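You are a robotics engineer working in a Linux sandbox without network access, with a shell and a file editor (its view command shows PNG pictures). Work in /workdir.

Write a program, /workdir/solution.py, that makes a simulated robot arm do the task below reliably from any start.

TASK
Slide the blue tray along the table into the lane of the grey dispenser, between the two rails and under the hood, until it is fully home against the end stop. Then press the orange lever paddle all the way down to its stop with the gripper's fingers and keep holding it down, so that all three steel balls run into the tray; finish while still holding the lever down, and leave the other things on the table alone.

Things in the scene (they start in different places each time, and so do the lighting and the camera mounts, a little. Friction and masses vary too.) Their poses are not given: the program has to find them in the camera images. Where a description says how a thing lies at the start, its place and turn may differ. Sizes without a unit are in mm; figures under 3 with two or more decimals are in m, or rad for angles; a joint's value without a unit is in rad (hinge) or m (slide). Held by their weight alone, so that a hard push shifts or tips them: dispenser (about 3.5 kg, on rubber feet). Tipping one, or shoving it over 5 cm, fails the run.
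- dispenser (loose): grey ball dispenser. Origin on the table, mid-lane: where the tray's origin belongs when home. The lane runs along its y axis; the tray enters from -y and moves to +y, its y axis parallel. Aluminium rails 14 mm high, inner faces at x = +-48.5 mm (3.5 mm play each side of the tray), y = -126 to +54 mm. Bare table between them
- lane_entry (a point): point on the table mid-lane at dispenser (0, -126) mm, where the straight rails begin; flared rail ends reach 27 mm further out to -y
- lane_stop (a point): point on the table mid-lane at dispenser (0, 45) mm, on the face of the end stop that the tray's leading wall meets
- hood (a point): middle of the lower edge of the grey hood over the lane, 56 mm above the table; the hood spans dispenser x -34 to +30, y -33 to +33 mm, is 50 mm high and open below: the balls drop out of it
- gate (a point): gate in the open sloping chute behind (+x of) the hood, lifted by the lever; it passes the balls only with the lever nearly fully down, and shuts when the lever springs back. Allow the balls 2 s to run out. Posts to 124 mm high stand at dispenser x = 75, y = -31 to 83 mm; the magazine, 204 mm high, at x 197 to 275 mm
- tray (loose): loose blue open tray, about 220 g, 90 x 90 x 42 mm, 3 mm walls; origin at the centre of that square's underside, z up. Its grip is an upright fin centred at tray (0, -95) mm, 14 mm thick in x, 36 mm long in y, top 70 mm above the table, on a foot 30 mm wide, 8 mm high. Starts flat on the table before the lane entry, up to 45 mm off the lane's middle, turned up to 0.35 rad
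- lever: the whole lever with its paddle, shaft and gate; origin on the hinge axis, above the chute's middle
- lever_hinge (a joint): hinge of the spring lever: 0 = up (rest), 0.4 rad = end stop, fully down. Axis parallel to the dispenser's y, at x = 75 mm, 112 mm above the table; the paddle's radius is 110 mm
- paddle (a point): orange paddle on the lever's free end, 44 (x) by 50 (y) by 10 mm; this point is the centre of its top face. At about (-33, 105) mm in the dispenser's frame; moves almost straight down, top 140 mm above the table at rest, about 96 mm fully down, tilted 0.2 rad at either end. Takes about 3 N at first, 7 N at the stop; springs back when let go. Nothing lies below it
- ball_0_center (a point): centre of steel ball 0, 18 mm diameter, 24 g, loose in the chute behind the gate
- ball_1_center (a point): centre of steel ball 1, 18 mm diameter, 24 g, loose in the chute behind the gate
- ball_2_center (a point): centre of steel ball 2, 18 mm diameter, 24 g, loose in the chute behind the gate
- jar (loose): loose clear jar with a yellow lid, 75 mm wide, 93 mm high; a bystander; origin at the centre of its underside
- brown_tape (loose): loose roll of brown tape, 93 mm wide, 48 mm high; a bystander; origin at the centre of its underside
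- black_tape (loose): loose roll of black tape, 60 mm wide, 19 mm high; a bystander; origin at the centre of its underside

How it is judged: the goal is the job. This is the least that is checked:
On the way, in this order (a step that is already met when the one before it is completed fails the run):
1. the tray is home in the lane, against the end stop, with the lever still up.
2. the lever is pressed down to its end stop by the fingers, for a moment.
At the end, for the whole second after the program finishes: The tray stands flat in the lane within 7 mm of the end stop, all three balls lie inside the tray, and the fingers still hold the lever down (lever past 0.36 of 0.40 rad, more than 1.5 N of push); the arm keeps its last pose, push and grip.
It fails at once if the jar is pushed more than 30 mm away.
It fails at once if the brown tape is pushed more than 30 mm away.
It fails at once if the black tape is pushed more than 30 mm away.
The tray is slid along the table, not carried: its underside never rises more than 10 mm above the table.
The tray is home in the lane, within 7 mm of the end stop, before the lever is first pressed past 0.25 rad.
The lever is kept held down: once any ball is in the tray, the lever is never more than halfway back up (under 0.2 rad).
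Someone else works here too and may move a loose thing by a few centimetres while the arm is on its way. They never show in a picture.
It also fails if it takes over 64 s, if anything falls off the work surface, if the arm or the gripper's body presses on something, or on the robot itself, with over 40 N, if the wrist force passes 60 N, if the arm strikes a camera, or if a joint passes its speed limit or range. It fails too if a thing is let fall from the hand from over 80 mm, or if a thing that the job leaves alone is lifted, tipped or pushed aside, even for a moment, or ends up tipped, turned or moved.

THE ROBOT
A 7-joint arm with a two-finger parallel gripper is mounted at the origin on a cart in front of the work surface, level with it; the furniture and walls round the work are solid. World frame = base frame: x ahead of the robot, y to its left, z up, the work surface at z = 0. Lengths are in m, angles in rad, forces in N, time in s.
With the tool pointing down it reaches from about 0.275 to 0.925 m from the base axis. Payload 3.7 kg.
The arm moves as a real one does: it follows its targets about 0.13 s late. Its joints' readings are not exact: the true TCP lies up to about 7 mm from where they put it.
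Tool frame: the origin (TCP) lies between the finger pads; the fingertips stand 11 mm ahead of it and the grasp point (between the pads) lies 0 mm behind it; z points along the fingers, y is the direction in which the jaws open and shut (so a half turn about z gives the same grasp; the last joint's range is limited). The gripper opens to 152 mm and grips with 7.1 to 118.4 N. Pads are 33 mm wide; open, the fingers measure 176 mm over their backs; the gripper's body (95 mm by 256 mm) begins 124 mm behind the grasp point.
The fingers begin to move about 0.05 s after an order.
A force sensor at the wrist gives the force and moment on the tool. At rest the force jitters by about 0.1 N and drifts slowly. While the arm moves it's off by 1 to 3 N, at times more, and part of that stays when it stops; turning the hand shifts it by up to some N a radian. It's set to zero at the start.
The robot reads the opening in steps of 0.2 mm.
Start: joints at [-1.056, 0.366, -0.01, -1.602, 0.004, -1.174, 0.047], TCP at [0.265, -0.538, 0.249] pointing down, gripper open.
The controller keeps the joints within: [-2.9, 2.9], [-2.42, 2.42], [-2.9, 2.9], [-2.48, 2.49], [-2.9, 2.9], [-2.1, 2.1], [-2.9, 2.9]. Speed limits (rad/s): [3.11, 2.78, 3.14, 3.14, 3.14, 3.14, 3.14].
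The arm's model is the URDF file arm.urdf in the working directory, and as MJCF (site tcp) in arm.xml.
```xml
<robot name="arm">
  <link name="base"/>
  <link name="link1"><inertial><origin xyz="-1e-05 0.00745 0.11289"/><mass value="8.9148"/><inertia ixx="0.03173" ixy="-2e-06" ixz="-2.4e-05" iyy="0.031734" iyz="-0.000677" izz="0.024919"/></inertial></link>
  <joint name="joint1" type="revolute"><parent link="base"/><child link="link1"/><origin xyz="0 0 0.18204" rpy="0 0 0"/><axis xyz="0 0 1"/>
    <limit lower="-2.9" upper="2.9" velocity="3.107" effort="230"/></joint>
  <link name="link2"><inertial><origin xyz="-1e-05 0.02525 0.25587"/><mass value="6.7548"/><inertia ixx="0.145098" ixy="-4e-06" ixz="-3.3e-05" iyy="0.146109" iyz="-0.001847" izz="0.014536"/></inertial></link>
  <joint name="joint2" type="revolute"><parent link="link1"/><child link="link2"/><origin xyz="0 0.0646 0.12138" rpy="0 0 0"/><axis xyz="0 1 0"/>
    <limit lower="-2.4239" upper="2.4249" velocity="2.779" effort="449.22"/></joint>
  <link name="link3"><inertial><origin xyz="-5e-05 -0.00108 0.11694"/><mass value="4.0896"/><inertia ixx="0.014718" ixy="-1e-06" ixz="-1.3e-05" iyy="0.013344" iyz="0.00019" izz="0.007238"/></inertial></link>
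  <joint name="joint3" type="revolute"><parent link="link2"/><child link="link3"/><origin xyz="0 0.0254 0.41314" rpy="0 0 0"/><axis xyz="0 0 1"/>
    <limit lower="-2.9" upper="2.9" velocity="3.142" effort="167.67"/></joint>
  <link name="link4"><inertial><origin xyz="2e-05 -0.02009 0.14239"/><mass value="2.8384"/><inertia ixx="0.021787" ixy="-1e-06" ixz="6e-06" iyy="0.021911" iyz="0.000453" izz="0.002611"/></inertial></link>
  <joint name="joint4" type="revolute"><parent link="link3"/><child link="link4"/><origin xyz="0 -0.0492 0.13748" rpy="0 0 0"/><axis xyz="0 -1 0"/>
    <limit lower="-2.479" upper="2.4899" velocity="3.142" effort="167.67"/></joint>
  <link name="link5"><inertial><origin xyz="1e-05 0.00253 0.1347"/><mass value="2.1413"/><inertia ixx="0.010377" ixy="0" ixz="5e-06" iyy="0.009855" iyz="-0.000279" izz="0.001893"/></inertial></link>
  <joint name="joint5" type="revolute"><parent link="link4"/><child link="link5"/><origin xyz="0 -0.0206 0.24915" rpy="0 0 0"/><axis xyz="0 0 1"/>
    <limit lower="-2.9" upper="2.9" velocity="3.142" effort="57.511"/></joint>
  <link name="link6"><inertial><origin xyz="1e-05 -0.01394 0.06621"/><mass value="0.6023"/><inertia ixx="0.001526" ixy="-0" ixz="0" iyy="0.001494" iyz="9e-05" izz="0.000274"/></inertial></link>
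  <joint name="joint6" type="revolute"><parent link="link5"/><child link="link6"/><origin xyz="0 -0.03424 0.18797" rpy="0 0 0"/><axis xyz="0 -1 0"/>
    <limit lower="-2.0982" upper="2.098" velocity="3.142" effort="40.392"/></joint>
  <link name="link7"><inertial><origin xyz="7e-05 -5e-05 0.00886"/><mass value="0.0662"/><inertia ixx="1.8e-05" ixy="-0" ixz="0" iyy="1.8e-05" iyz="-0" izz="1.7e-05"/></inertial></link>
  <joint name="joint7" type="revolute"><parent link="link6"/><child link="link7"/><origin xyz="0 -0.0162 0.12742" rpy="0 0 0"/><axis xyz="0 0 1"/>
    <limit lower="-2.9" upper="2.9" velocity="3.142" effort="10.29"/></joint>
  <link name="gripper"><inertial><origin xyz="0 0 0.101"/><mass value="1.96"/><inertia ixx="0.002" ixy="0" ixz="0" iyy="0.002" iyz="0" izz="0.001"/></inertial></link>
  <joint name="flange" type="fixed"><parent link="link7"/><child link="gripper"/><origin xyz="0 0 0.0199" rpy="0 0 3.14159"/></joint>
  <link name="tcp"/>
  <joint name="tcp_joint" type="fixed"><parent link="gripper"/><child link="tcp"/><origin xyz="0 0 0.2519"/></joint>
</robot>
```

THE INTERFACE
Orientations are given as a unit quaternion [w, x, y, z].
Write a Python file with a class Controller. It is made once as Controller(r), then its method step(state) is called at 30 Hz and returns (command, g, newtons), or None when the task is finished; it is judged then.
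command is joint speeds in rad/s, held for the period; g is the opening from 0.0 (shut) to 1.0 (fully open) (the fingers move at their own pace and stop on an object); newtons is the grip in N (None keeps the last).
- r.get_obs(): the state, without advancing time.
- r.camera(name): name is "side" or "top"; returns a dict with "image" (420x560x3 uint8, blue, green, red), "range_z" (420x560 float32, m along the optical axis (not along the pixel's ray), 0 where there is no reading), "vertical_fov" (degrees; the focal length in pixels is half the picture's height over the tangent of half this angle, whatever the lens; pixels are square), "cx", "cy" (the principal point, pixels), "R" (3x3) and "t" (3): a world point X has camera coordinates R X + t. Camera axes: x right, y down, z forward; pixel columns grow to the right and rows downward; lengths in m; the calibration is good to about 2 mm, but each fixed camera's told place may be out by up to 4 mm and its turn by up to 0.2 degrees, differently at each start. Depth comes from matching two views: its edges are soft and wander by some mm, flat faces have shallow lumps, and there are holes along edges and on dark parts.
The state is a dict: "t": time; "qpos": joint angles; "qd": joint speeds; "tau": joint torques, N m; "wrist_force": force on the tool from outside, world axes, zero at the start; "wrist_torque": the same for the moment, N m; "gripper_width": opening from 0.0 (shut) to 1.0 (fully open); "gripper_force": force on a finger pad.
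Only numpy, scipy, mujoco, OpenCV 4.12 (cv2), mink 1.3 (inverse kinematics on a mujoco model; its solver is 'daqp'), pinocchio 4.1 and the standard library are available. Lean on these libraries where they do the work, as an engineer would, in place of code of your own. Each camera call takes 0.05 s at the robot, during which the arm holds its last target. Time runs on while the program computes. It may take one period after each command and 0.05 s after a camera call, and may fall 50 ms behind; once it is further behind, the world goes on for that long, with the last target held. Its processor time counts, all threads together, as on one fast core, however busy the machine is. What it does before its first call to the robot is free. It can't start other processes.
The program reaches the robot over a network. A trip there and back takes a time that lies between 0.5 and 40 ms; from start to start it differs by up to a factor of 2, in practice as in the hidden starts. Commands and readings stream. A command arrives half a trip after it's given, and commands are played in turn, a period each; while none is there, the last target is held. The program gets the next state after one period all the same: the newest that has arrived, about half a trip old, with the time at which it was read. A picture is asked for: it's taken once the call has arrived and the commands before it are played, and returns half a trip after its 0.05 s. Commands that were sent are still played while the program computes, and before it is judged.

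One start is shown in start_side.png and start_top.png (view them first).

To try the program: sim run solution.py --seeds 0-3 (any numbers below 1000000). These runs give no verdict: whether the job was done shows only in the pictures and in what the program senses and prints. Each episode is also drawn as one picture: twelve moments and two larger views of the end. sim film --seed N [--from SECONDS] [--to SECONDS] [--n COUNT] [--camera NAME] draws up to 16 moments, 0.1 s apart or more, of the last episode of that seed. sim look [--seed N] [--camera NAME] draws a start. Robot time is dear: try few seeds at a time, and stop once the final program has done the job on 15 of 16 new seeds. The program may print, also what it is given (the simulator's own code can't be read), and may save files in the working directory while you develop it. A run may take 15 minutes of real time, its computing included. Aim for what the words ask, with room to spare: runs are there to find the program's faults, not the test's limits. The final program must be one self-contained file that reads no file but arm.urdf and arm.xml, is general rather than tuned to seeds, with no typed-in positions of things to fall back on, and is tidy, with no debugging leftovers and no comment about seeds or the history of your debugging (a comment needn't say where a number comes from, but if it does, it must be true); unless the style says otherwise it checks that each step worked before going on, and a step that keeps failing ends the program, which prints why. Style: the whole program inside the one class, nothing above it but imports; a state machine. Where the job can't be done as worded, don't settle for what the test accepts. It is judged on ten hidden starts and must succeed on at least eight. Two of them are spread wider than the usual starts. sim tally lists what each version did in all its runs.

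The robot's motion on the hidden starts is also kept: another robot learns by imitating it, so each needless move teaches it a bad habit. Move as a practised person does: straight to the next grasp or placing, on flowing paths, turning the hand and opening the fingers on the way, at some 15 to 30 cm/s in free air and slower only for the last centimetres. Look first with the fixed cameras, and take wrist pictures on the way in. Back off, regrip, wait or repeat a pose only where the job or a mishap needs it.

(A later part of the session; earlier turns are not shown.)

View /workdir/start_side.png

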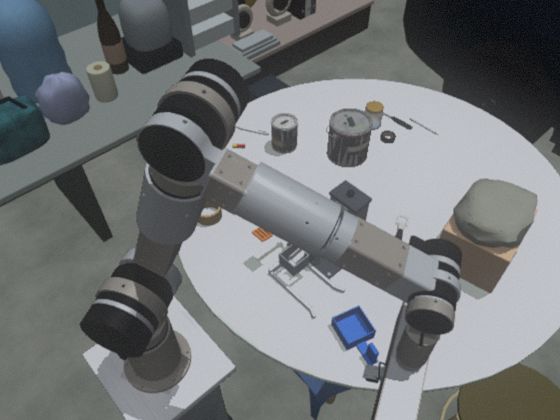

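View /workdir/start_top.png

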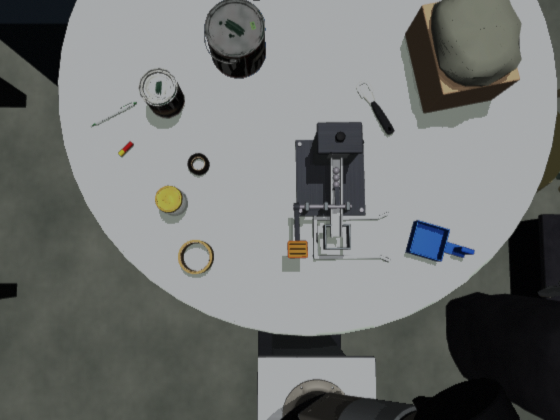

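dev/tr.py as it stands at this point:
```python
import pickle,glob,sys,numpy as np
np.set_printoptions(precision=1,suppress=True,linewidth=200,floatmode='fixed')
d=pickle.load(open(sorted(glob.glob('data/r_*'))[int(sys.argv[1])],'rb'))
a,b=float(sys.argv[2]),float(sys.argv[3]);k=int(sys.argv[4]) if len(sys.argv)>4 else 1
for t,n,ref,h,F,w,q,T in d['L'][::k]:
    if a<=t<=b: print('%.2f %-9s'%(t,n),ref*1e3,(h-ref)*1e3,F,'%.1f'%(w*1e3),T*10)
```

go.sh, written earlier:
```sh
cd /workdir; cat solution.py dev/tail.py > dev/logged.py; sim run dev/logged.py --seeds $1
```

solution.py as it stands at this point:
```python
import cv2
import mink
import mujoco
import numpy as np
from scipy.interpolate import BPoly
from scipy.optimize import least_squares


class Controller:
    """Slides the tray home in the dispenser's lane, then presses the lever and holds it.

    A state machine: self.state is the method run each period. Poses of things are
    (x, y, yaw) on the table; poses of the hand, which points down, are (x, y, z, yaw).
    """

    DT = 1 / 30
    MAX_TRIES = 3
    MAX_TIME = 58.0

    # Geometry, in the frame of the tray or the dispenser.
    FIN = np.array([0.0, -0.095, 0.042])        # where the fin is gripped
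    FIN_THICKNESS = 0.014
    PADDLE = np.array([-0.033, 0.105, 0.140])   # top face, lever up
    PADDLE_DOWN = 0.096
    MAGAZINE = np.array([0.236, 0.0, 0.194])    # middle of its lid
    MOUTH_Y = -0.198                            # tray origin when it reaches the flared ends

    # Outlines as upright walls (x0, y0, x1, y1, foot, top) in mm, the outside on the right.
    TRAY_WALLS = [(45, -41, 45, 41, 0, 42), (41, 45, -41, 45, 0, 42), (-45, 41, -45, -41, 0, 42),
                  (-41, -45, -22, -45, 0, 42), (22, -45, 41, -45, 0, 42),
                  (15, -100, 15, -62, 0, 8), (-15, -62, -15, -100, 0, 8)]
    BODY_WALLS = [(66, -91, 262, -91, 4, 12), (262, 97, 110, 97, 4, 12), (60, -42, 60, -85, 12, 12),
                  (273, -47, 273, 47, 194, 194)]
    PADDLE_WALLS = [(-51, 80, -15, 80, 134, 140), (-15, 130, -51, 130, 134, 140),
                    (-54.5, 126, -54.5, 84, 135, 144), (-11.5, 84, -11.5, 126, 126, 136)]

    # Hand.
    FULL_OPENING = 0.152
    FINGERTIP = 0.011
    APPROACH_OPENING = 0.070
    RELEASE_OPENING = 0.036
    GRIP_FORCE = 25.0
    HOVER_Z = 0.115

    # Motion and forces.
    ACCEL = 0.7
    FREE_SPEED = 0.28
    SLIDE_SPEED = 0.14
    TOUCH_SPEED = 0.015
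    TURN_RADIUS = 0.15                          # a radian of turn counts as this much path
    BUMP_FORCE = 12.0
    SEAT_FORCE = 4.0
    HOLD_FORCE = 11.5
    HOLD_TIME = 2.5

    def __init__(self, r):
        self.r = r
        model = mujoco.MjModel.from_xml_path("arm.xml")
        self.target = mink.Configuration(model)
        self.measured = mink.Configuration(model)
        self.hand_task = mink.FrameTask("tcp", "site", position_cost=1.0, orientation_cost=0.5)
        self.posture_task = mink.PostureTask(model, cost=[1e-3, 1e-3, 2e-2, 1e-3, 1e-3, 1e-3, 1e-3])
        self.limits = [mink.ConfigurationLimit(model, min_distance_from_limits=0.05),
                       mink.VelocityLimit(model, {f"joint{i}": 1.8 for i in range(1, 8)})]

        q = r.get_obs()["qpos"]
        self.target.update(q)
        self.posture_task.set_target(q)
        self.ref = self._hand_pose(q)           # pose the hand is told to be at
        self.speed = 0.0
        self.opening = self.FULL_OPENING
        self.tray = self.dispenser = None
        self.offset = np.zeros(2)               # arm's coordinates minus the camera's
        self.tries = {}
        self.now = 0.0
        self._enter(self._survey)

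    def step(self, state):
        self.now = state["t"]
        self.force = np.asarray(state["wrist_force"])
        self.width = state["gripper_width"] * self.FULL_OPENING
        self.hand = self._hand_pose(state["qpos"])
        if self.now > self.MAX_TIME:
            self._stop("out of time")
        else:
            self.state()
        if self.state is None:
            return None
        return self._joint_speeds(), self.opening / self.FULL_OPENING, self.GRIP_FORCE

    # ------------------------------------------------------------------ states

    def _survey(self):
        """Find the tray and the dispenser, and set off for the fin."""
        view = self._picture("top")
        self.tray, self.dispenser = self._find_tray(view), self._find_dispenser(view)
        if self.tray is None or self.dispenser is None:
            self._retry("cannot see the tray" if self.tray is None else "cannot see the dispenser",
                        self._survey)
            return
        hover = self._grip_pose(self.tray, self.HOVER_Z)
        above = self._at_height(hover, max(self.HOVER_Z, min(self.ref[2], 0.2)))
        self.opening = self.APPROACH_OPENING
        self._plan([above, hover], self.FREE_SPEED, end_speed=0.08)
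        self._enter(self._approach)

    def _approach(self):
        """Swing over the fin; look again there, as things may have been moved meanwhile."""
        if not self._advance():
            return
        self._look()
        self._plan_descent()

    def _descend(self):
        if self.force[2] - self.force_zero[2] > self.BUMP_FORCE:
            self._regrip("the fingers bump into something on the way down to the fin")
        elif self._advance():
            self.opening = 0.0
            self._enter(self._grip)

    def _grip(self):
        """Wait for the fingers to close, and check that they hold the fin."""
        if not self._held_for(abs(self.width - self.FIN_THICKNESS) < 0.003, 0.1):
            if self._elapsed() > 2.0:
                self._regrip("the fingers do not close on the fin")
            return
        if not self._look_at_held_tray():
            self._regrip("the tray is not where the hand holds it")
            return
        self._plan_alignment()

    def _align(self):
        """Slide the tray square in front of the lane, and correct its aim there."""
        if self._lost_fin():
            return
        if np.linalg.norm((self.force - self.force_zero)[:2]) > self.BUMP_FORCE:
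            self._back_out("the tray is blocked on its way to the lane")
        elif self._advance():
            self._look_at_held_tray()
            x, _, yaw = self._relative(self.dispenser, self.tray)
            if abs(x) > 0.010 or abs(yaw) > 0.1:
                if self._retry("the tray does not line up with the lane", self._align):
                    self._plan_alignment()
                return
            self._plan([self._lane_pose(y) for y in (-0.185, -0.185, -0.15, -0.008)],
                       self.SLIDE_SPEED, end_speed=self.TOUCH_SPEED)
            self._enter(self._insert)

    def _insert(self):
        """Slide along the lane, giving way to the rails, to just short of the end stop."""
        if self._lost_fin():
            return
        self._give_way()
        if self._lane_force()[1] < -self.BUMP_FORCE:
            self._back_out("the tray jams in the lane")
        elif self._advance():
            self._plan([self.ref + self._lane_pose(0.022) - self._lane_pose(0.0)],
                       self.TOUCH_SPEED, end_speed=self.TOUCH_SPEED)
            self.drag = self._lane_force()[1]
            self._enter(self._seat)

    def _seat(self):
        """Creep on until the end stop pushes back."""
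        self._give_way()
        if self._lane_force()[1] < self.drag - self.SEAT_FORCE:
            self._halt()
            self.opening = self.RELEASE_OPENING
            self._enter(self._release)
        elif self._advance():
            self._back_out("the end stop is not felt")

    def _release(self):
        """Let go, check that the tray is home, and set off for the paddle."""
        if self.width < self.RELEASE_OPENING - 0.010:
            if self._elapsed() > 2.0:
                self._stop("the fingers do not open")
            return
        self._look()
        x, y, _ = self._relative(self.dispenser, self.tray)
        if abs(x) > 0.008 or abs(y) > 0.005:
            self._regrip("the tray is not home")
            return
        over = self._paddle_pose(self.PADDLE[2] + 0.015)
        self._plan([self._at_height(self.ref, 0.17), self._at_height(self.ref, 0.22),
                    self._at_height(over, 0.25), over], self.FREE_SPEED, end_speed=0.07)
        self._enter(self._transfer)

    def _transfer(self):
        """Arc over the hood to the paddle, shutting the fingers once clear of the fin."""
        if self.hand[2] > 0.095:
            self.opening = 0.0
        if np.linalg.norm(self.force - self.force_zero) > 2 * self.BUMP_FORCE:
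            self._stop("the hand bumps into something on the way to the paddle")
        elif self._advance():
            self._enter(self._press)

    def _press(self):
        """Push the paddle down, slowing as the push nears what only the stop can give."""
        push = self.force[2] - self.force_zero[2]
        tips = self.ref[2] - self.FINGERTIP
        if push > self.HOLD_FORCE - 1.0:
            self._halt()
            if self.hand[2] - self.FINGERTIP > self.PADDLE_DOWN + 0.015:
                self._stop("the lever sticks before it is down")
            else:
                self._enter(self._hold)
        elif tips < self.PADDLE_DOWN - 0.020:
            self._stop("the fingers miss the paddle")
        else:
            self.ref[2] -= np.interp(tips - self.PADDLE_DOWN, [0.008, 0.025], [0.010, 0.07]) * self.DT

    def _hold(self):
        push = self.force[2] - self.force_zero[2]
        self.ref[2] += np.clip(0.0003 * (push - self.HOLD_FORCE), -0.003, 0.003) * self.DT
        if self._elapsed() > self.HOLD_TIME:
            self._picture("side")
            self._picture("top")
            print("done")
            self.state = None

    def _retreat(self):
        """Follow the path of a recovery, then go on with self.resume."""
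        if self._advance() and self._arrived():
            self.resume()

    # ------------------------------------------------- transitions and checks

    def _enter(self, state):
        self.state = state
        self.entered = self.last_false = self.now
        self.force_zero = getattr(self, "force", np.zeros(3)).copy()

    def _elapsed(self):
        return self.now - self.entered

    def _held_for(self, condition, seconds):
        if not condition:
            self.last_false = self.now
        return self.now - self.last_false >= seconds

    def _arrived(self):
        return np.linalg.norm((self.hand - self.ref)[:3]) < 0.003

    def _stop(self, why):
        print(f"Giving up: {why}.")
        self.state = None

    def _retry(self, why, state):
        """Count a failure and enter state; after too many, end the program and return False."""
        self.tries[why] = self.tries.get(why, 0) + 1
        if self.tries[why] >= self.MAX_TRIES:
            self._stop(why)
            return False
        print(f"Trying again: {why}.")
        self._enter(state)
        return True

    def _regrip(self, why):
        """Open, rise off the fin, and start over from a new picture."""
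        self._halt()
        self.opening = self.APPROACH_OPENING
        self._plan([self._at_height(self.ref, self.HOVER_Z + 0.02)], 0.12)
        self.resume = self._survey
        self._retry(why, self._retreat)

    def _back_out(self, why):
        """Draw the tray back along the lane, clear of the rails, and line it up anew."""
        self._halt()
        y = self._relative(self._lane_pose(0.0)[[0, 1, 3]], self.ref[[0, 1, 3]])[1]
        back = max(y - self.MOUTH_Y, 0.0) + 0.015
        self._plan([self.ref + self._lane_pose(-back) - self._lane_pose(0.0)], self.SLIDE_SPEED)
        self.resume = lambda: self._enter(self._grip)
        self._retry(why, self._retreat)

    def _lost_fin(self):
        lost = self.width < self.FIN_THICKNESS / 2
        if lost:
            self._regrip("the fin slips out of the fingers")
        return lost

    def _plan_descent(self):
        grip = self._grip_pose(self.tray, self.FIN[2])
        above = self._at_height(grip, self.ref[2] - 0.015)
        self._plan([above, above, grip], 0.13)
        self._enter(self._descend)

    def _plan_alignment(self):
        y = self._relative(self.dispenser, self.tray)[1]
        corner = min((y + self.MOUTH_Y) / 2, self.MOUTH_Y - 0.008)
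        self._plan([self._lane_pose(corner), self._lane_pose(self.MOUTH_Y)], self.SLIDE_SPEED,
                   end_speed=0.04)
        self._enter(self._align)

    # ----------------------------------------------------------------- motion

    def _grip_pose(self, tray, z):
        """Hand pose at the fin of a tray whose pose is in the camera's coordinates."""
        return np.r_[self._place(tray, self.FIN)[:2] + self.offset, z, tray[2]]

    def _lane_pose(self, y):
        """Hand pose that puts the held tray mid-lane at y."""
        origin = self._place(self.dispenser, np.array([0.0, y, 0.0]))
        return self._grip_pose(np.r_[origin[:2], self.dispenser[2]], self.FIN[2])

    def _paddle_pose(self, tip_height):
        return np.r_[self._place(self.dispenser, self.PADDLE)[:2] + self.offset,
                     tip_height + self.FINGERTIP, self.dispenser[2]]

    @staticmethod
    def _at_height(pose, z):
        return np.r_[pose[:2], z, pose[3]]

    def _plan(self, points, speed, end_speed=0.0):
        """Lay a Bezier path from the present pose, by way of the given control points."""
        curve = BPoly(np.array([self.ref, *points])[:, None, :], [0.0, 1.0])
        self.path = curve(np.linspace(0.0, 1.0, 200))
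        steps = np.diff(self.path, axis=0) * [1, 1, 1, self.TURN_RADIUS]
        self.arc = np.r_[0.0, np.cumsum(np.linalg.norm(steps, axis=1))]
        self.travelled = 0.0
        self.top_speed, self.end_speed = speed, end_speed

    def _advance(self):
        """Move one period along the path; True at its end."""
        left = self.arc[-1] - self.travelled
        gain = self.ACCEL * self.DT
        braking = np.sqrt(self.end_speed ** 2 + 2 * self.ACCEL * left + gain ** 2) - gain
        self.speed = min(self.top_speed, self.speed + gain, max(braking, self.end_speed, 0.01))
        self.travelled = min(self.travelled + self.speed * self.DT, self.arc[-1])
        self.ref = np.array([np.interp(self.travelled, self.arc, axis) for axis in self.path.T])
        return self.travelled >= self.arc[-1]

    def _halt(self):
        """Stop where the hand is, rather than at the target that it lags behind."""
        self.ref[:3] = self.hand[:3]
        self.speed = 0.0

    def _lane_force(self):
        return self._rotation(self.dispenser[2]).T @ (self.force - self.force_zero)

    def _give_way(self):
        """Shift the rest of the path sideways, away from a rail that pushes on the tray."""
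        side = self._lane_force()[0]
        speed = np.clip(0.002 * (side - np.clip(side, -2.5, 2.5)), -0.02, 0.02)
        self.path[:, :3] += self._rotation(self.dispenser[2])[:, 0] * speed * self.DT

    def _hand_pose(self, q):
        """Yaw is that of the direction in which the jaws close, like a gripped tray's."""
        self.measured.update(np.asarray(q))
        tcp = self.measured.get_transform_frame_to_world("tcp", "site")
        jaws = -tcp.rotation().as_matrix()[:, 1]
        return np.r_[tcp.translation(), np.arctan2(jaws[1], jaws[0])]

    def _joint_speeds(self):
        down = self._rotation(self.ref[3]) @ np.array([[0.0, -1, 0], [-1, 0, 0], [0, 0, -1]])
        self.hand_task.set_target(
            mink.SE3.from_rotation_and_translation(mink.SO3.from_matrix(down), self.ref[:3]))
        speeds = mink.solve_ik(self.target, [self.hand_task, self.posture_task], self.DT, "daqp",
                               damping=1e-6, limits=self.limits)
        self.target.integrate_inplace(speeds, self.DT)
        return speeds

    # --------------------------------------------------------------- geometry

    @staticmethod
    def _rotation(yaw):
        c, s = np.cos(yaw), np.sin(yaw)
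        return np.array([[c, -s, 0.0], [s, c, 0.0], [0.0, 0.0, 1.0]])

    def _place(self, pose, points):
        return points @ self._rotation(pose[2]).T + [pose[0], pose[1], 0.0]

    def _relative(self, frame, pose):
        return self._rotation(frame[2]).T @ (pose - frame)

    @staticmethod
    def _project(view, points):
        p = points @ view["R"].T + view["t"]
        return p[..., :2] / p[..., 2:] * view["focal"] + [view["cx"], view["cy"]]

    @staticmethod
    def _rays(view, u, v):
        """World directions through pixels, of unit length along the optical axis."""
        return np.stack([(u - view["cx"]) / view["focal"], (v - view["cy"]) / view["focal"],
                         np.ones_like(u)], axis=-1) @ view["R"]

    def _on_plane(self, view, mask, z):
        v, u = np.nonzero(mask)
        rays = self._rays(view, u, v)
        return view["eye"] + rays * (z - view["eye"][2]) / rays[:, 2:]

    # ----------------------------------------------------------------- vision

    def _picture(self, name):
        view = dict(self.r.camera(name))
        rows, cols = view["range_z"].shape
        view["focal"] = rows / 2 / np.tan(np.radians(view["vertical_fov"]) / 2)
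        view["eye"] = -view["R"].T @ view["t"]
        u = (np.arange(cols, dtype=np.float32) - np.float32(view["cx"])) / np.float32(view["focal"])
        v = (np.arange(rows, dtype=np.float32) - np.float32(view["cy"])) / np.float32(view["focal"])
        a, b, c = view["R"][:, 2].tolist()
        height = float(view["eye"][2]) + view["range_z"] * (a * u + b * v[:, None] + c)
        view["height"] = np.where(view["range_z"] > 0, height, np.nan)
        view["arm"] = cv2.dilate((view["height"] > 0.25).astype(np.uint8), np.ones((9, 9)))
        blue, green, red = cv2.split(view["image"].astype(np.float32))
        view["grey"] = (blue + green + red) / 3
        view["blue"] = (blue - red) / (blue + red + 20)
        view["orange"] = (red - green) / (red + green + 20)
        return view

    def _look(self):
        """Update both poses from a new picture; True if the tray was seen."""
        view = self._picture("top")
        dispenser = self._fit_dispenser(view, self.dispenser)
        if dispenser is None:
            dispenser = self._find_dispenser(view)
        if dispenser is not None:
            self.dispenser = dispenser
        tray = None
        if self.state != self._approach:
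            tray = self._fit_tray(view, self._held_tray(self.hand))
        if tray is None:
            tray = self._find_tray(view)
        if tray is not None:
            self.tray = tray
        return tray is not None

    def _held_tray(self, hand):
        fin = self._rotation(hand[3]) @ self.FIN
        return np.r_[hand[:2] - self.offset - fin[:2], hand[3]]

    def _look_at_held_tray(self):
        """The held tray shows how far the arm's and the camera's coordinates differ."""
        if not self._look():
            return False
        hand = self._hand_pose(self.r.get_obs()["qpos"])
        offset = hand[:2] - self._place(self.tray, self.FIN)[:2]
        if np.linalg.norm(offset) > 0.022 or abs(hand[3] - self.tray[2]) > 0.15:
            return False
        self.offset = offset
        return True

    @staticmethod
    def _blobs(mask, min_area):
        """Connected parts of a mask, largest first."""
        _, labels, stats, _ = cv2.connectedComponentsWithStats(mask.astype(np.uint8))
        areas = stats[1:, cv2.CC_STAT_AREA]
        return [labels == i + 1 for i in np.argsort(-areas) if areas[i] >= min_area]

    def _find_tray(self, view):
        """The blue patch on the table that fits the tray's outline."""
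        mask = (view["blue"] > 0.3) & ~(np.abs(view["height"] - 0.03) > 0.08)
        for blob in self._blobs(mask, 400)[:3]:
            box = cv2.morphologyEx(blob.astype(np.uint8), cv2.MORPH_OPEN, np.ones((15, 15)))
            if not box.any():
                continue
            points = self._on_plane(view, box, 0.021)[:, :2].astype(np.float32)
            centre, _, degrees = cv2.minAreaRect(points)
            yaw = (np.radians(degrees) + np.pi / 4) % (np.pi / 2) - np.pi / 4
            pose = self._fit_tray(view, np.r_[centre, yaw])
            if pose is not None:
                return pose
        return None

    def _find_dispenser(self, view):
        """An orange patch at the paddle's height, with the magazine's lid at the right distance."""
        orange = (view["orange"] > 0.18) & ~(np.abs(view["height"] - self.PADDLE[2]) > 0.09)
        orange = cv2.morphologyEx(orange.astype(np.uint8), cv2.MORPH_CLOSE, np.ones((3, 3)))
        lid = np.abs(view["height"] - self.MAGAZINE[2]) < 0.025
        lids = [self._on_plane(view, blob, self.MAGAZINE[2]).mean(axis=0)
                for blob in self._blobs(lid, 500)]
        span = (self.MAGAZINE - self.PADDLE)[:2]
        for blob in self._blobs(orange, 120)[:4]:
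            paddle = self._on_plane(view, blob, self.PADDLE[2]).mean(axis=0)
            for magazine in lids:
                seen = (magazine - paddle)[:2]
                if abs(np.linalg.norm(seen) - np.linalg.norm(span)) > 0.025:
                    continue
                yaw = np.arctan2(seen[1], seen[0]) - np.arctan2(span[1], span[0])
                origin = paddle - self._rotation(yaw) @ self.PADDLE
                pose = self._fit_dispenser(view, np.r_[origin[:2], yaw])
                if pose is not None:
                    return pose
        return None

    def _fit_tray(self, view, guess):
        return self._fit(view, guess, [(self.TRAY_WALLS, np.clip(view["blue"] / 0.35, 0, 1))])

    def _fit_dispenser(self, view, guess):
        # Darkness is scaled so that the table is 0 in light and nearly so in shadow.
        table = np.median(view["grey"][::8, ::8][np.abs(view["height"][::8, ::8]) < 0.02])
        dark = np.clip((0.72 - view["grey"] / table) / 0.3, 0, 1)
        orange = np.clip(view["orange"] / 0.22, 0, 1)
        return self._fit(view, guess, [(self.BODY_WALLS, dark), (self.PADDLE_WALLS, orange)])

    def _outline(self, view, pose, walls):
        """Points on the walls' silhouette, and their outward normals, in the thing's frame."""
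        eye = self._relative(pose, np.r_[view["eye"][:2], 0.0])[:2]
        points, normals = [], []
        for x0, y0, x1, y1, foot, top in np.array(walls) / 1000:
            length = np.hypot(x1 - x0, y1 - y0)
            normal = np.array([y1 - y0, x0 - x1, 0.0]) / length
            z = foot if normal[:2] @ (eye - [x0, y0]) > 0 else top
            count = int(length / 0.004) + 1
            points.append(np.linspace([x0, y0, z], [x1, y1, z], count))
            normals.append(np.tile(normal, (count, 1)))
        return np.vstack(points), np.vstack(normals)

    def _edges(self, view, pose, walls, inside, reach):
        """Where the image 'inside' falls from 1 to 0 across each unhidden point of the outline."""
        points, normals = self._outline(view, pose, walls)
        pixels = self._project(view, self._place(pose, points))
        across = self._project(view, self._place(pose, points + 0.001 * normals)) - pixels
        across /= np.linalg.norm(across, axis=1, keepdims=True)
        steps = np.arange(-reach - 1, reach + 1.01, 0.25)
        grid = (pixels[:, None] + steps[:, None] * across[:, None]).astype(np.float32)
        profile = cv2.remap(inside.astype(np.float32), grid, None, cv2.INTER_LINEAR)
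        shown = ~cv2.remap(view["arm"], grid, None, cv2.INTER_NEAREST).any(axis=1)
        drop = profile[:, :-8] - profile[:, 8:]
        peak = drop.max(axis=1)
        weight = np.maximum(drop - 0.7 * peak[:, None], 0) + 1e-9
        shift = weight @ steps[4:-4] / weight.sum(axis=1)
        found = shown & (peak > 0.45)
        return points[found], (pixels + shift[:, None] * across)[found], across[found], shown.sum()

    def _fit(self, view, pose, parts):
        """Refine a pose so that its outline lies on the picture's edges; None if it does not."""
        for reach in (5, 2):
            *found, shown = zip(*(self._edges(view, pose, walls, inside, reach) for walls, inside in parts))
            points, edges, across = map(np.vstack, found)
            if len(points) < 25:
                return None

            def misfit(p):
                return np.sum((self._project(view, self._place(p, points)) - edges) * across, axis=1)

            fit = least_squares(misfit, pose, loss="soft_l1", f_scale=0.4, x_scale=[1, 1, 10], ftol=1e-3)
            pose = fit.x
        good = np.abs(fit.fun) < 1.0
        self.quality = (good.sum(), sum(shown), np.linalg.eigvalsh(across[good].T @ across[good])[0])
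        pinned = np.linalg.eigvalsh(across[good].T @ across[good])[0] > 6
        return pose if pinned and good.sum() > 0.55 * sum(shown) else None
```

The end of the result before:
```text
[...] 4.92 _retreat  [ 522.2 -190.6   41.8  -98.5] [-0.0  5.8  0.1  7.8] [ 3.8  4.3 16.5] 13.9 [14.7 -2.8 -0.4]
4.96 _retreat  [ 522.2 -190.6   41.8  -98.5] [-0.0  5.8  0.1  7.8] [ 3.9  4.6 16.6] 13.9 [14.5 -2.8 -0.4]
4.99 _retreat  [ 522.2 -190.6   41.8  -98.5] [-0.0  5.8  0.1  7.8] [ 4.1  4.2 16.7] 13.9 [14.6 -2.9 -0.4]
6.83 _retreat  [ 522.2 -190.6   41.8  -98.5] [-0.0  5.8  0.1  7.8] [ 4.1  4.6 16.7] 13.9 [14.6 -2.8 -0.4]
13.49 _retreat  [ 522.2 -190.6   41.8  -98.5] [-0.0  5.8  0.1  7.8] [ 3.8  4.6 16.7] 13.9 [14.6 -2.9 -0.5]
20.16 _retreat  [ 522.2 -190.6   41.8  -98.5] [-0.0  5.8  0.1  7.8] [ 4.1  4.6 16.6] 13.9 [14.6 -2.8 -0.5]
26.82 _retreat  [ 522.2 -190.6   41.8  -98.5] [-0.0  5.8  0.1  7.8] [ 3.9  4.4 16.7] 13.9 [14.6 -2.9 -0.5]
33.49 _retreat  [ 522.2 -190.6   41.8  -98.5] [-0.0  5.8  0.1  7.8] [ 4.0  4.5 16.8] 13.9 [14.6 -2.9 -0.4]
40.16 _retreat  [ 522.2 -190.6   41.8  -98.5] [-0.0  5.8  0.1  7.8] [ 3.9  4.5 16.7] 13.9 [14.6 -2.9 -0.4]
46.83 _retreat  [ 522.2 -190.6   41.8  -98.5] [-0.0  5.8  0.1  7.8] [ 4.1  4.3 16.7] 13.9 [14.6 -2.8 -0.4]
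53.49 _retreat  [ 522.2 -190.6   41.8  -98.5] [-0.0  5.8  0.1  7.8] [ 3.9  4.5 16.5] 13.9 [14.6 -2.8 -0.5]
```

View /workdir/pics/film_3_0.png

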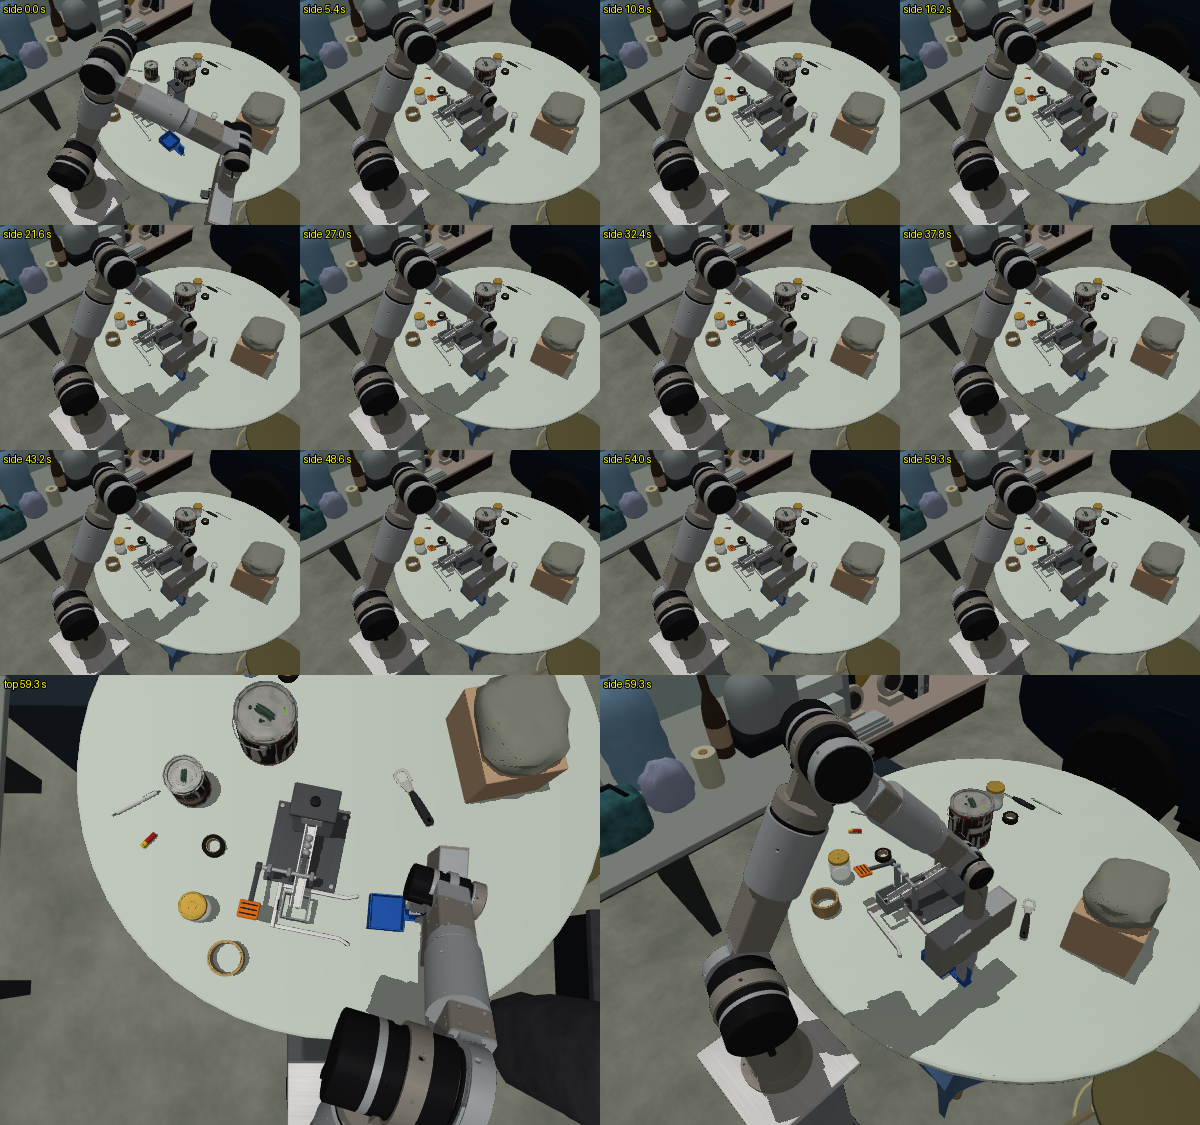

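```bash
cd /workdir; python3 - <<'E'
s=open('solution.py').read()
s=s.replace("GRIP_FORCE = 25.0","GRIP_FORCE = 9.0                            # light, so that the tray keeps resting on the table")
s=s.replace("TOUCH_SPEED = 0.015","TOUCH_SPEED = 0.025")
s=s.replace('''        if self.now > self.MAX_TIME:
''','''        if self.now > self.MAX_TIME or self._elapsed() > 8.0:
''')
s=s.replace('''        if self._advance() and self._arrived():
''','''        if self._held_for(self._advance(), 0.3):
''')
s=s.replace('''    def _arrived(self):
        return np.linalg.norm((self.hand - self.ref)[:3]) < 0.003

''','')
s=s.replace('''        if not self._held_for(abs(self.width - self.FIN_THICKNESS) < 0.003, 0.1):
''','''        if self.width > self.FIN_THICKNESS + 0.015:
            self.free_force = self.force.copy()
        if not self._held_for(abs(self.width - self.FIN_THICKNESS) < 0.003, 0.1):
''')
s=s.replace('''            return
        self._plan_alignment()

''','''            return
        self.slide_z = self.hand[2] + 0.0003
        self._plan_alignment()

''')
s=s.replace('''        if self._lost_fin():
            return
        if np.linalg.norm((self.force - self.force_zero)[:2]) > self.BUMP_FORCE:''','''        if self._lost_fin():
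            return
        self._rest_on_table()
        if np.linalg.norm(self._lane_force()[:2]) > self.BUMP_FORCE:''')
s=s.replace('''        self._give_way()
''','''        self._rest_on_table()
        self._give_way()
''')
s=s.replace("self.dispenser[2]], self.FIN[2])","self.dispenser[2]], self.slide_z)")
s=s.replace("T @ (self.force - self.force_zero)","T @ (self.force - self.free_force)")
s=s.replace('''    def _give_way(self):''','''    def _rest_on_table(self):
        """Keep the held tray lightly on the table: neither ground into it nor lifted."""
        excess = self._lane_force()[2] - 1.0
        self.slide_z += np.clip(0.0002 * excess, -0.0005, 0.003) * self.DT
        self.path[:, 2] = self.slide_z

    def _give_way(self):''')
open('solution.py','w').write(s)
E
bash dev/go.sh 0; python3 dev/tr.py -1 3 20 2
```

```text
seed 0: ran (10.52 s)
  peaks (forces smoothed over 0.04 s; joint_speed as a share of its limit): {'wrist_N': 18.59, 'joint_speed': 0.26}
  printed:
    0.00 _approach hand [ 0.2645 -0.538   0.2488  0.4569] F [0. 0. 0.] w 0.1520 rel [ 0.0287 -0.2232  0.1589] D [ 0.5435  0.1436 -0.1942] off [0. 0.]
    2.12 _descend hand [ 0.5259 -0.1831  0.1381 -0.0259] F [ 3.4 -0.1  0.5] w 0.0700 rel [ 0.0287 -0.2232  0.1604] D [ 0.5435  0.1436 -0.1942] off [0. 0.]
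    2.88 _grip hand [ 0.5257 -0.1756  0.0486 -0.035 ] F [ 2.9 -1.5 -1.3] w 0.0700 rel [ 0.0287 -0.2232  0.1604] D [ 0.5435  0.1436 -0.1942] off [0. 0.]
    3.27 _align hand [ 0.5266 -0.1756  0.0424 -0.0327] F [ 3.9 -1.5 -0.4] w 0.0139 rel [ 0.0339 -0.2223  0.1744] D [ 0.5435  0.1436 -0.1942] off [-0.0055  0.0002]
    3.92 _insert hand [ 0.4857 -0.1534  0.04   -0.1695] F [ 2.7 -2.2  0.7] w 0.0139 rel [ 0.0016 -0.2082  0.0316] D [ 0.5435  0.1436 -0.1943] off [-0.007   0.0049]
    Trying again: the tray jams in the lane.
    4.41 _retreat hand [ 0.4869 -0.1123  0.0437 -0.1949] F [  3.7 -15.5   1.7] w 0.0141 rel [ 0.0016 -0.2082  0.0316] D [ 0.5435  0.1436 -0.1943] off [-0.007   0.0049]
    5.21 _grip hand [ 0.4795 -0.1554  0.0461 -0.1966] F [ 3.6 -2.1 -2.4] w 0.0139 rel [ 0.0016 -0.2082  0.0316] D [ 0.5435  0.1436 -0.1943] off [-0.007   0.0049]
    5.34 _align hand [ 0.4791 -0.1552  0.045  -0.1962] F [ 3.5 -2.  -2.5] w 0.0139 rel [ 0.0043 -0.2204  0.0319] D [ 0.5446  0.151  -0.2214] off [-0.0035  0.0031]
    5.72 _insert hand [ 0.4781 -0.1456  0.0438 -0.2218] F [ 4.3 -3.2  0.1] w 0.0139 rel [ 0.0035 -0.2109  0.0069] D [ 0.5446  0.151  -0.2214] off [-0.0047  0.0082]
    7.32 _seat hand [ 0.5171  0.0494  0.0452 -0.22  ] F [ 5.9 -2.8  0.9] w 0.0141 rel [ 0.0035 -0.2109  0.0069] D [ 0.5446  0.151  -0.2214] off [-0.0047  0.0082]
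    7.55 _release hand [ 0.5194  0.0602  0.0452 -0.2208] F [  7.2 -16.8   2.5] w 0.0141 rel [ 0.0035 -0.2109  0.0069] D [ 0.5446  0.151  -0.2214] off [-0.0047  0.0082]
    Trying again: the tray is not home.
    7.72 _retreat hand [ 0.5188  0.0613  0.0452 -0.2211] F [ 4.1 -2.4  0.1] w 0.0303 rel [ 0.0041 -0.2116  0.0088] D [ 0.5445  0.1518 -0.2233] off [-0.0047  0.0082]
    Trying again: cannot see the tray.
    9.00 _survey hand [ 0.5192  0.0615  0.1356 -0.2219] F [ 3.5 -2.1 -0. ] w 0.0700 rel None D [ 0.5445  0.1518 -0.2231] off [-0.0047  0.0082]
    Trying again: cannot see the tray.
    Giving up: cannot see the tray.
    9.17 end hand [ 0.5192  0.0619  0.1356 -0.2206] F [ 3.5 -2.1 -0. ] w 0.0700 rel None D [ 0.5445  0.1518 -0.2231] off [-0.0047  0.0082]
seed 0 drawn, picture: /workdir/pics/film_4_0.png
1 run
3.04 _grip     [ 525.4 -175.9   42.0  -33.8] [0.5 0.5 0.4 0.3] [ 2.6 -1.2 -0.6] 52.7 [-0.4 -0.8 -0.0]
3.11 _grip     [ 525.4 -175.9   42.0  -33.8] [0.9 0.4 0.4 0.6] [ 3.1 -0.8 -0.3] 38.3 [-0.5 -0.9 -0.1]
3.17 _grip     [ 525.4 -175.9   42.0  -33.8] [1.0 0.4 0.4 0.7] [ 1.6 -1.1 -0.5] 23.4 [-0.2  1.0 -0.2]
3.24 _grip     [ 525.4 -175.9   42.0  -33.8] [1.0 0.4 0.4 1.2] [ 0.5 -0.3  0.8] 14.1 [1.3 3.3 0.8]
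3.36 _align    [ 524.5 -175.5   42.7  -37.0] [ 1.9 -0.5 -0.3  3.6] [ 2.8 -0.9 -1.0] 13.9 [ 1.4 -0.6 -0.3]
3.42 _align    [ 520.8 -173.8   42.7  -50.0] [ 5.6 -2.4 -0.2 16.3] [ 3.6 -1.2 -0.5] 13.9 [ 1.1 -1.5 -0.3]
3.49 _align    [ 514.5 -170.9   42.9  -71.9] [11.5 -5.3 -0.7 36.4] [ 7.1 -1.5 18.2] 13.9 [ -1.1 -12.1   0.9]
3.56 _align    [ 506.9 -167.1   43.1  -98.3] [17.7 -8.5 -2.1 51.1] [10.4 -5.5 17.6] 13.9 [ -9.4 -17.8  -0.6]
3.62 _align    [ 499.5 -163.0   43.3 -124.5] [ 20.0 -10.4  -3.2  58.5] [ 8.7 -4.7 16.0] 13.9 [ -8.1 -15.2  -1.1]
3.69 _align    [ 492.4 -158.4   43.5 -150.2] [ 19.8 -11.6  -3.6  61.4] [ 7.8 -4.9 14.3] 13.9 [ -7.9 -12.7  -1.1]
3.76 _align    [ 485.9 -153.2   43.6 -174.1] [ 17.9 -12.7  -3.7  60.7] [ 5.7 -3.4  9.3] 13.9 [-5.2 -8.6 -1.0]
3.83 _align    [ 482.2 -148.1   43.6 -189.3] [ 13.6 -13.0  -3.7  51.0] [ 5.2 -3.4  4.2] 13.9 [-4.4 -7.5 -0.8]
3.89 _align    [ 481.4 -144.3   43.6 -194.1] [  7.2 -11.7  -3.7  33.5] [ 3.7 -2.5  1.1] 13.9 [-2.8 -4.9 -0.7]
4.01 _insert   [ 481.6 -141.5   43.6 -194.2] [-0.3 -6.2 -3.4 11.0] [ 2.7 -0.4 -2.5] 13.9 [-0.6 -0.3 -0.0]
4.08 _insert   [ 482.1 -135.0   43.6 -194.3] [ -1.8 -10.1  -2.9   5.6] [ 2.9 -2.2 -2.4] 13.9 [-2.2 -0.1  0.0]
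4.14 _insert   [ 483.1 -126.0   43.6 -194.3] [ -2.3 -16.4  -2.2   1.6] [ 3.2 -3.9 -2.8] 13.9 [-3.7 -1.0 -0.1]
4.21 _insert   [ 484.7 -116.7   43.5 -194.3] [ -3.0 -20.5  -1.6  -0.9] [ 3.8 -3.6 -2.4] 13.9 [-3.9 -0.9 -0.0]
4.28 _insert   [ 486.3 -107.6   43.5 -194.3] [ -3.6 -22.2  -1.0  -1.7] [ 3.5 -2.8 -2.1] 13.9 [-3.0 -0.6 -0.1]
4.34 _insert   [ 488.1  -98.4   43.5 -194.3] [ -3.8 -22.5  -0.4  -1.3] [ 3.0 -2.6 -2.8] 13.9 [-2.5 -0.7 -0.0]
4.41 _retreat  [ 486.9 -112.3   43.7 -194.3] [ 0.0  0.0  0.0 -0.6] [  3.7 -15.5   1.7] 14.1 [-36.9  -1.6   1.9]
4.47 _retreat  [ 486.5 -114.5   43.7 -194.3] [ 2.5 10.0  0.5  4.0] [ 5.1 -0.9 -0.9] 14.4 [-13.7  -1.5   2.9]
4.54 _retreat  [ 485.4 -119.9   43.7 -194.3] [ 3.5 15.1  0.5  4.7] [ 5.2  2.9 -2.7] 13.9 [ 5.6 -7.3 -2.1]
4.61 _retreat  [ 483.8 -128.3   43.7 -194.3] [ 4.5 20.0  0.5  7.7] [ 5.9  0.3 -1.4] 13.9 [ 1.5 -3.8  0.1]
4.67 _retreat  [ 481.9 -137.4   43.7 -194.3] [ 4.9 23.3  0.5  8.1] [ 5.5 -1.0 -1.5] 13.9 [ 0.6 -3.9 -0.3]
4.74 _retreat  [ 480.4 -145.4   43.7 -194.3] [ 4.5 23.1  0.5  6.9] [ 5.1 -1.7 -1.2] 13.9 [-0.1 -3.0 -0.2]
4.81 _retreat  [ 479.4 -150.6   43.7 -194.3] [ 3.0 18.9  0.5  4.4] [ 4.1 -2.6 -1.7] 13.9 [-1.0 -2.0 -0.2]
4.88 _retreat  [ 478.8 -153.2   43.7 -194.3] [ 0.6 12.8  0.7  1.2] [ 2.6 -3.2 -2.8] 13.9 [-2.9  0.5  0.1]
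4.94 _retreat  [ 478.7 -153.9   43.7 -194.3] [-0.1  6.3  1.3 -1.5] [ 3.5 -3.1 -2.0] 13.9 [-3.6 -0.1 -0.0]
5.01 _retreat  [ 478.7 -153.9   43.7 -194.3] [ 0.1  1.5  2.0 -3.3] [ 3.8 -3.4 -2.4] 13.9 [-3.7 -0.7 -0.0]
5.08 _retreat  [ 478.7 -153.9   43.7 -194.3] [ 0.4 -0.7  2.4 -3.7] [ 3.6 -3.0 -2.7] 13.9 [-3.1 -0.8 -0.1]
5.14 _retreat  [ 478.7 -153.9   43.7 -194.3] [ 0.7 -1.4  2.7 -3.1] [ 3.2 -2.3 -2.7] 13.9 [-2.4 -0.8 -0.1]
5.21 _grip     [ 478.7 -153.9   43.7 -194.3] [ 0.8 -1.4  2.4 -2.4] [ 3.6 -2.1 -2.4] 13.9 [-2.2 -1.0 -0.1]
5.28 _grip     [ 478.7 -153.9   43.7 -194.3] [ 0.6 -1.4  1.8 -2.1] [ 3.4 -2.2 -2.6] 13.9 [-2.1 -0.7 -0.1]
5.34 _align    [ 478.7 -153.9   43.7 -194.3] [ 0.4 -1.3  1.3 -2.0] [ 3.5 -2.0 -2.5] 13.9 [-2.0 -0.8  0.0]
5.46 _align    [ 477.7 -151.3   45.3 -200.3] [ 1.2 -4.0 -0.8  4.2] [ 3.4 -2.3 -2.4] 13.9 [-1.9 -1.0 -0.1]
5.53 _align    [ 476.3 -145.6   45.2 -210.8] [ 2.3 -9.6 -0.8 14.6] [ 3.4 -2.1 -2.4] 13.9 [-1.6 -0.9 -0.2]
5.59 _align    [ 475.9 -138.1   45.2 -219.1] [  2.8 -16.7  -0.7  14.5] [ 2.3 -3.8 -2.2] 13.9 [-4.6  0.1  0.1]
5.66 _align    [ 476.4 -133.4   45.2 -221.2] [  3.0 -18.4  -0.8   5.8] [ 6.2 -4.1 -0.8] 13.9 [-4.6 -4.4 -0.4]
5.72 _insert   [ 476.7 -131.8   45.2 -221.4] [  1.4 -13.8  -1.4  -0.4] [ 4.3 -3.2  0.1] 13.9 [-1.1 -3.1 -0.6]
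5.85 _insert   [ 477.2 -126.8   45.1 -221.4] [-0.9 -9.0 -1.0 -1.1] [ 3.6 -1.4 -2.1] 13.9 [-0.5 -1.2 -0.0]
5.92 _insert   [ 478.2 -118.8   45.1 -221.4] [ -1.5 -14.3  -0.5  -1.6] [ 3.9 -3.0 -2.3] 13.9 [-3.1 -0.8  0.0]
5.98 _insert   [ 479.8 -109.6   45.1 -221.4] [ -2.5 -19.5  -0.1  -2.9] [ 3.6 -3.3 -2.1] 13.9 [-3.9 -0.8 -0.0]
6.05 _insert   [ 481.6 -100.4   45.0 -221.4] [ -3.5 -22.0   0.1  -3.5] [ 3.3 -3.2 -2.3] 13.9 [-3.4 -0.6 -0.1]
6.12 _insert   [ 483.6  -91.3   45.0 -221.4] [ -4.1 -22.7   0.4  -3.0] [ 3.2 -2.4 -2.5] 13.9 [-2.7 -0.6 -0.0]
6.18 _insert   [ 485.6  -82.2   45.0 -221.4] [ -4.1 -22.3   0.6  -1.4] [ 3.2 -3.4 -1.8] 13.9 [-4.4 -1.1 -0.0]
6.25 _insert   [ 487.6  -73.1   44.9 -221.4] [ -3.7 -21.7   0.7  -0.1] [ 4.0 -2.6 -2.2] 13.9 [-3.0 -3.5 -1.0]
6.32 _insert   [ 489.7  -64.0   44.9 -221.4] [ -3.7 -21.2   0.7   0.5] [ 4.8 -3.3 -2.1] 13.9 [-4.1 -6.1 -2.1]
6.38 _insert   [ 491.8  -54.9   44.9 -221.4] [ -4.2 -21.1   0.7   0.6] [ 5.7 -3.4 -2.7] 14.1 [-5.5 -7.7 -2.9]
6.45 _insert   [ 493.9  -45.8   44.8 -221.4] [ -5.0 -21.0   0.8   0.7] [ 6.5 -3.4 -2.5] 14.1 [ -6.7 -10.0  -3.1]
6.52 _insert   [ 496.2  -36.7   44.8 -221.4] [ -6.0 -21.0   0.8   0.6] [ 6.8 -4.9 -2.3] 14.4 [ -7.8 -12.5  -3.1]
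6.58 _insert   [ 498.4  -27.7   44.8 -221.4] [ -6.5 -21.1   1.1   0.5] [ 6.8 -4.8 -2.4] 14.4 [ -8.2 -12.9  -3.1]
6.65 _insert   [ 500.5  -18.6   44.7 -221.4] [ -5.0 -21.2   2.2   0.8] [ 5.1 -3.0 -2.8] 14.1 [-4.1 -4.1 -1.6]
6.72 _insert   [ 502.6   -9.5   44.7 -221.4] [ -3.9 -21.2   3.0   1.0] [ 4.8 -3.0 -1.6] 13.9 [-3.1 -3.2 -1.0]
6.78 _insert   [ 504.7   -0.4   44.7 -221.4] [ -3.8 -21.2   3.0   0.9] [ 4.0 -2.8 -2.1] 13.9 [-3.2 -2.9 -1.0]
6.85 _insert   [ 506.8    8.7   44.6 -221.4] [ -3.7 -21.2   2.4   0.7] [ 5.3 -3.2 -0.5] 13.9 [-2.9 -3.5 -1.2]
6.92 _insert   [ 508.8   17.8   44.6 -221.4] [ -3.6 -21.3   1.8   0.5] [ 4.1 -3.4  0.1] 13.9 [-3.0 -4.5 -1.6]
6.98 _insert   [ 510.9   26.9   44.6 -221.4] [ -3.5 -21.3   1.3   0.3] [ 5.1 -3.6  0.5] 13.9 [-3.0 -5.1 -1.8]
7.05 _insert   [ 512.9   36.0   44.6 -221.4] [ -3.6 -21.4   1.0   0.2] [ 5.0 -4.4  1.1] 13.9 [-3.5 -5.8 -2.0]
7.12 _insert   [ 515.0   45.1   44.6 -221.4] [ -3.6 -21.4   0.8   0.1] [ 4.8 -3.6  1.1] 13.9 [-3.7 -6.3 -2.1]
7.18 _insert   [ 516.6   52.2   44.6 -221.4] [ -3.2 -19.4   0.7   0.2] [ 4.7 -3.5  1.1] 14.1 [-3.6 -6.7 -2.3]
7.25 _insert   [ 517.6   56.7   44.6 -221.4] [ -2.2 -14.9   0.7   0.6] [ 5.1 -3.2  0.1] 14.1 [-3.2 -7.3 -2.5]
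7.32 _seat     [ 518.1   58.6   44.6 -221.4] [-1.0 -9.2  0.6  1.4] [ 5.9 -2.8  0.9] 14.1 [-2.9 -7.9 -2.7]
7.38 _seat     [ 518.6   60.2   44.6 -221.4] [-0.3 -5.3  0.5  2.2] [ 6.2 -3.3  0.9] 14.1 [-3.4 -9.3 -2.7]
7.45 _seat     [ 519.1   61.8   44.6 -221.4] [-0.0 -3.7  0.5  2.2] [ 6.4 -3.6  0.7] 14.1 [ -4.6 -10.1  -2.6]
7.52 _seat     [ 519.7   63.4   44.6 -221.4] [-0.2 -3.4  0.5  1.6] [ 6.8 -6.3  1.2] 14.1 [-16.8  -8.8  -2.5]
7.58 _release  [ 519.4   60.2   45.2 -221.4] [-0.1  0.6 -0.0  0.0] [  5.8 -12.3   1.7] 14.1 [-28.6  -8.1  -2.3]
7.65 _release  [ 519.4   60.2   45.2 -221.4] [-0.4  1.1 -0.0  0.4] [ 3.8 -2.7  0.4] 19.0 [-1.3 -1.6  0.1]
7.72 _retreat  [ 518.8   61.3   45.2 -221.4] [0.0 0.0 0.0 0.4] [ 4.1 -2.4  0.1] 30.3 [-1.4 -1.6  0.0]
7.83 _retreat  [ 518.8   61.3   47.5 -221.4] [ 0.0  0.1 -2.3  0.4] [ 3.8 -1.5  0.3] 36.4 [-0.0 -1.6  0.0]
7.90 _retreat  [ 518.8   61.3   52.9 -221.4] [ 0.0  0.0 -7.8  0.4] [ 3.9 -1.6 -0.1] 46.6 [-0.5 -1.8 -0.0]
7.97 _retreat  [ 518.8   61.3   60.8 -221.4] [ -1.0  -0.1 -15.4   0.4] [ 3.5 -2.1 -0.3] 60.3 [-0.7 -1.4 -0.0]
8.03 _retreat  [ 518.8   61.3   68.8 -221.4] [ -2.3  -0.3 -21.2   0.4] [ 3.2 -2.4 -2.3] 67.6 [-0.7 -1.2 -0.1]
8.10 _retreat  [ 518.8   61.3   76.8 -221.4] [ -2.5  -0.3 -23.2   0.4] [ 3.5 -1.8 -1.1] 69.5 [-0.7 -1.2  0.1]
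8.17 _retreat  [ 518.8   61.3   84.8 -221.4] [ -1.5  -0.0 -22.4   0.5] [ 2.9 -2.1 -0.3] 69.8 [-0.7 -1.4 -0.0]
8.23 _retreat  [ 518.8   61.3   92.8 -221.4] [ -0.4   0.3 -20.7  -0.2] [ 3.7 -1.9  0.5] 70.0 [-0.8 -1.4 -0.0]
8.30 _retreat  [ 518.8   61.3  100.8 -221.4] [  0.4   0.5 -19.3  -0.8] [ 4.2 -2.3  0.1] 70.0 [-0.7 -1.4  0.0]
8.37 _retreat  [ 518.8   61.3  108.8 -221.4] [  0.6   0.6 -18.5  -1.3] [ 3.3 -2.8 -0.1] 70.0 [-0.8 -1.3  0.0]
8.43 _retreat  [ 518.8   61.3  116.8 -221.4] [  0.6   0.7 -18.2  -1.6] [ 3.1 -2.6  0.1] 70.0 [-0.8 -1.3 -0.1]
8.50 _retreat  [ 518.8   61.3  124.8 -221.4] [  0.6   0.8 -18.1  -2.0] [ 3.7 -1.8 -0.1] 70.0 [-0.7 -1.3 -0.0]
8.57 _retreat  [ 518.8   61.3  130.7 -221.4] [  0.4   0.8 -16.1  -2.3] [ 4.0 -2.2 -0.6] 70.0 [-0.7 -1.1  0.0]
8.63 _retreat  [ 518.8   61.3  133.9 -221.4] [  0.5   0.9 -11.7  -2.5] [ 3.8 -2.9 -0.3] 70.0 [-0.8 -1.1 -0.1]
8.70 _retreat  [ 518.8   61.3  135.0 -221.4] [ 0.7  1.0 -6.2 -2.7] [ 3.7 -2.4  1.0] 70.0 [-0.8 -1.2 -0.0]
8.77 _retreat  [ 518.8   61.3  135.0 -221.4] [ 0.9  1.0 -1.9 -2.8] [ 3.9 -1.2  0.7] 70.0 [ 0.4 -1.0 -0.1]
8.83 _retreat  [ 518.8   61.3  135.0 -221.4] [ 1.0  0.5  0.2 -1.6] [ 3.6 -2.1  0.5] 70.0 [-0.8 -1.4  0.0]
8.90 _retreat  [ 518.8   61.3  135.0 -221.4] [ 0.7  0.3  0.6 -1.3] [ 3.5 -2.0 -0.3] 70.0 [-0.6 -1.3 -0.1]
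8.97 _retreat  [ 518.8   61.3  135.0 -221.4] [ 0.4  0.1  0.6 -1.0] [ 3.3 -2.7  0.1] 70.0 [-1.3 -1.1 -0.1]
9.08 _survey   [ 518.8   61.3  135.0 -221.4] [0.4 0.6 0.6 0.4] [ 3.2 -2.1 -0.1] 70.0 [-0.6 -1.3 -0.0]
```

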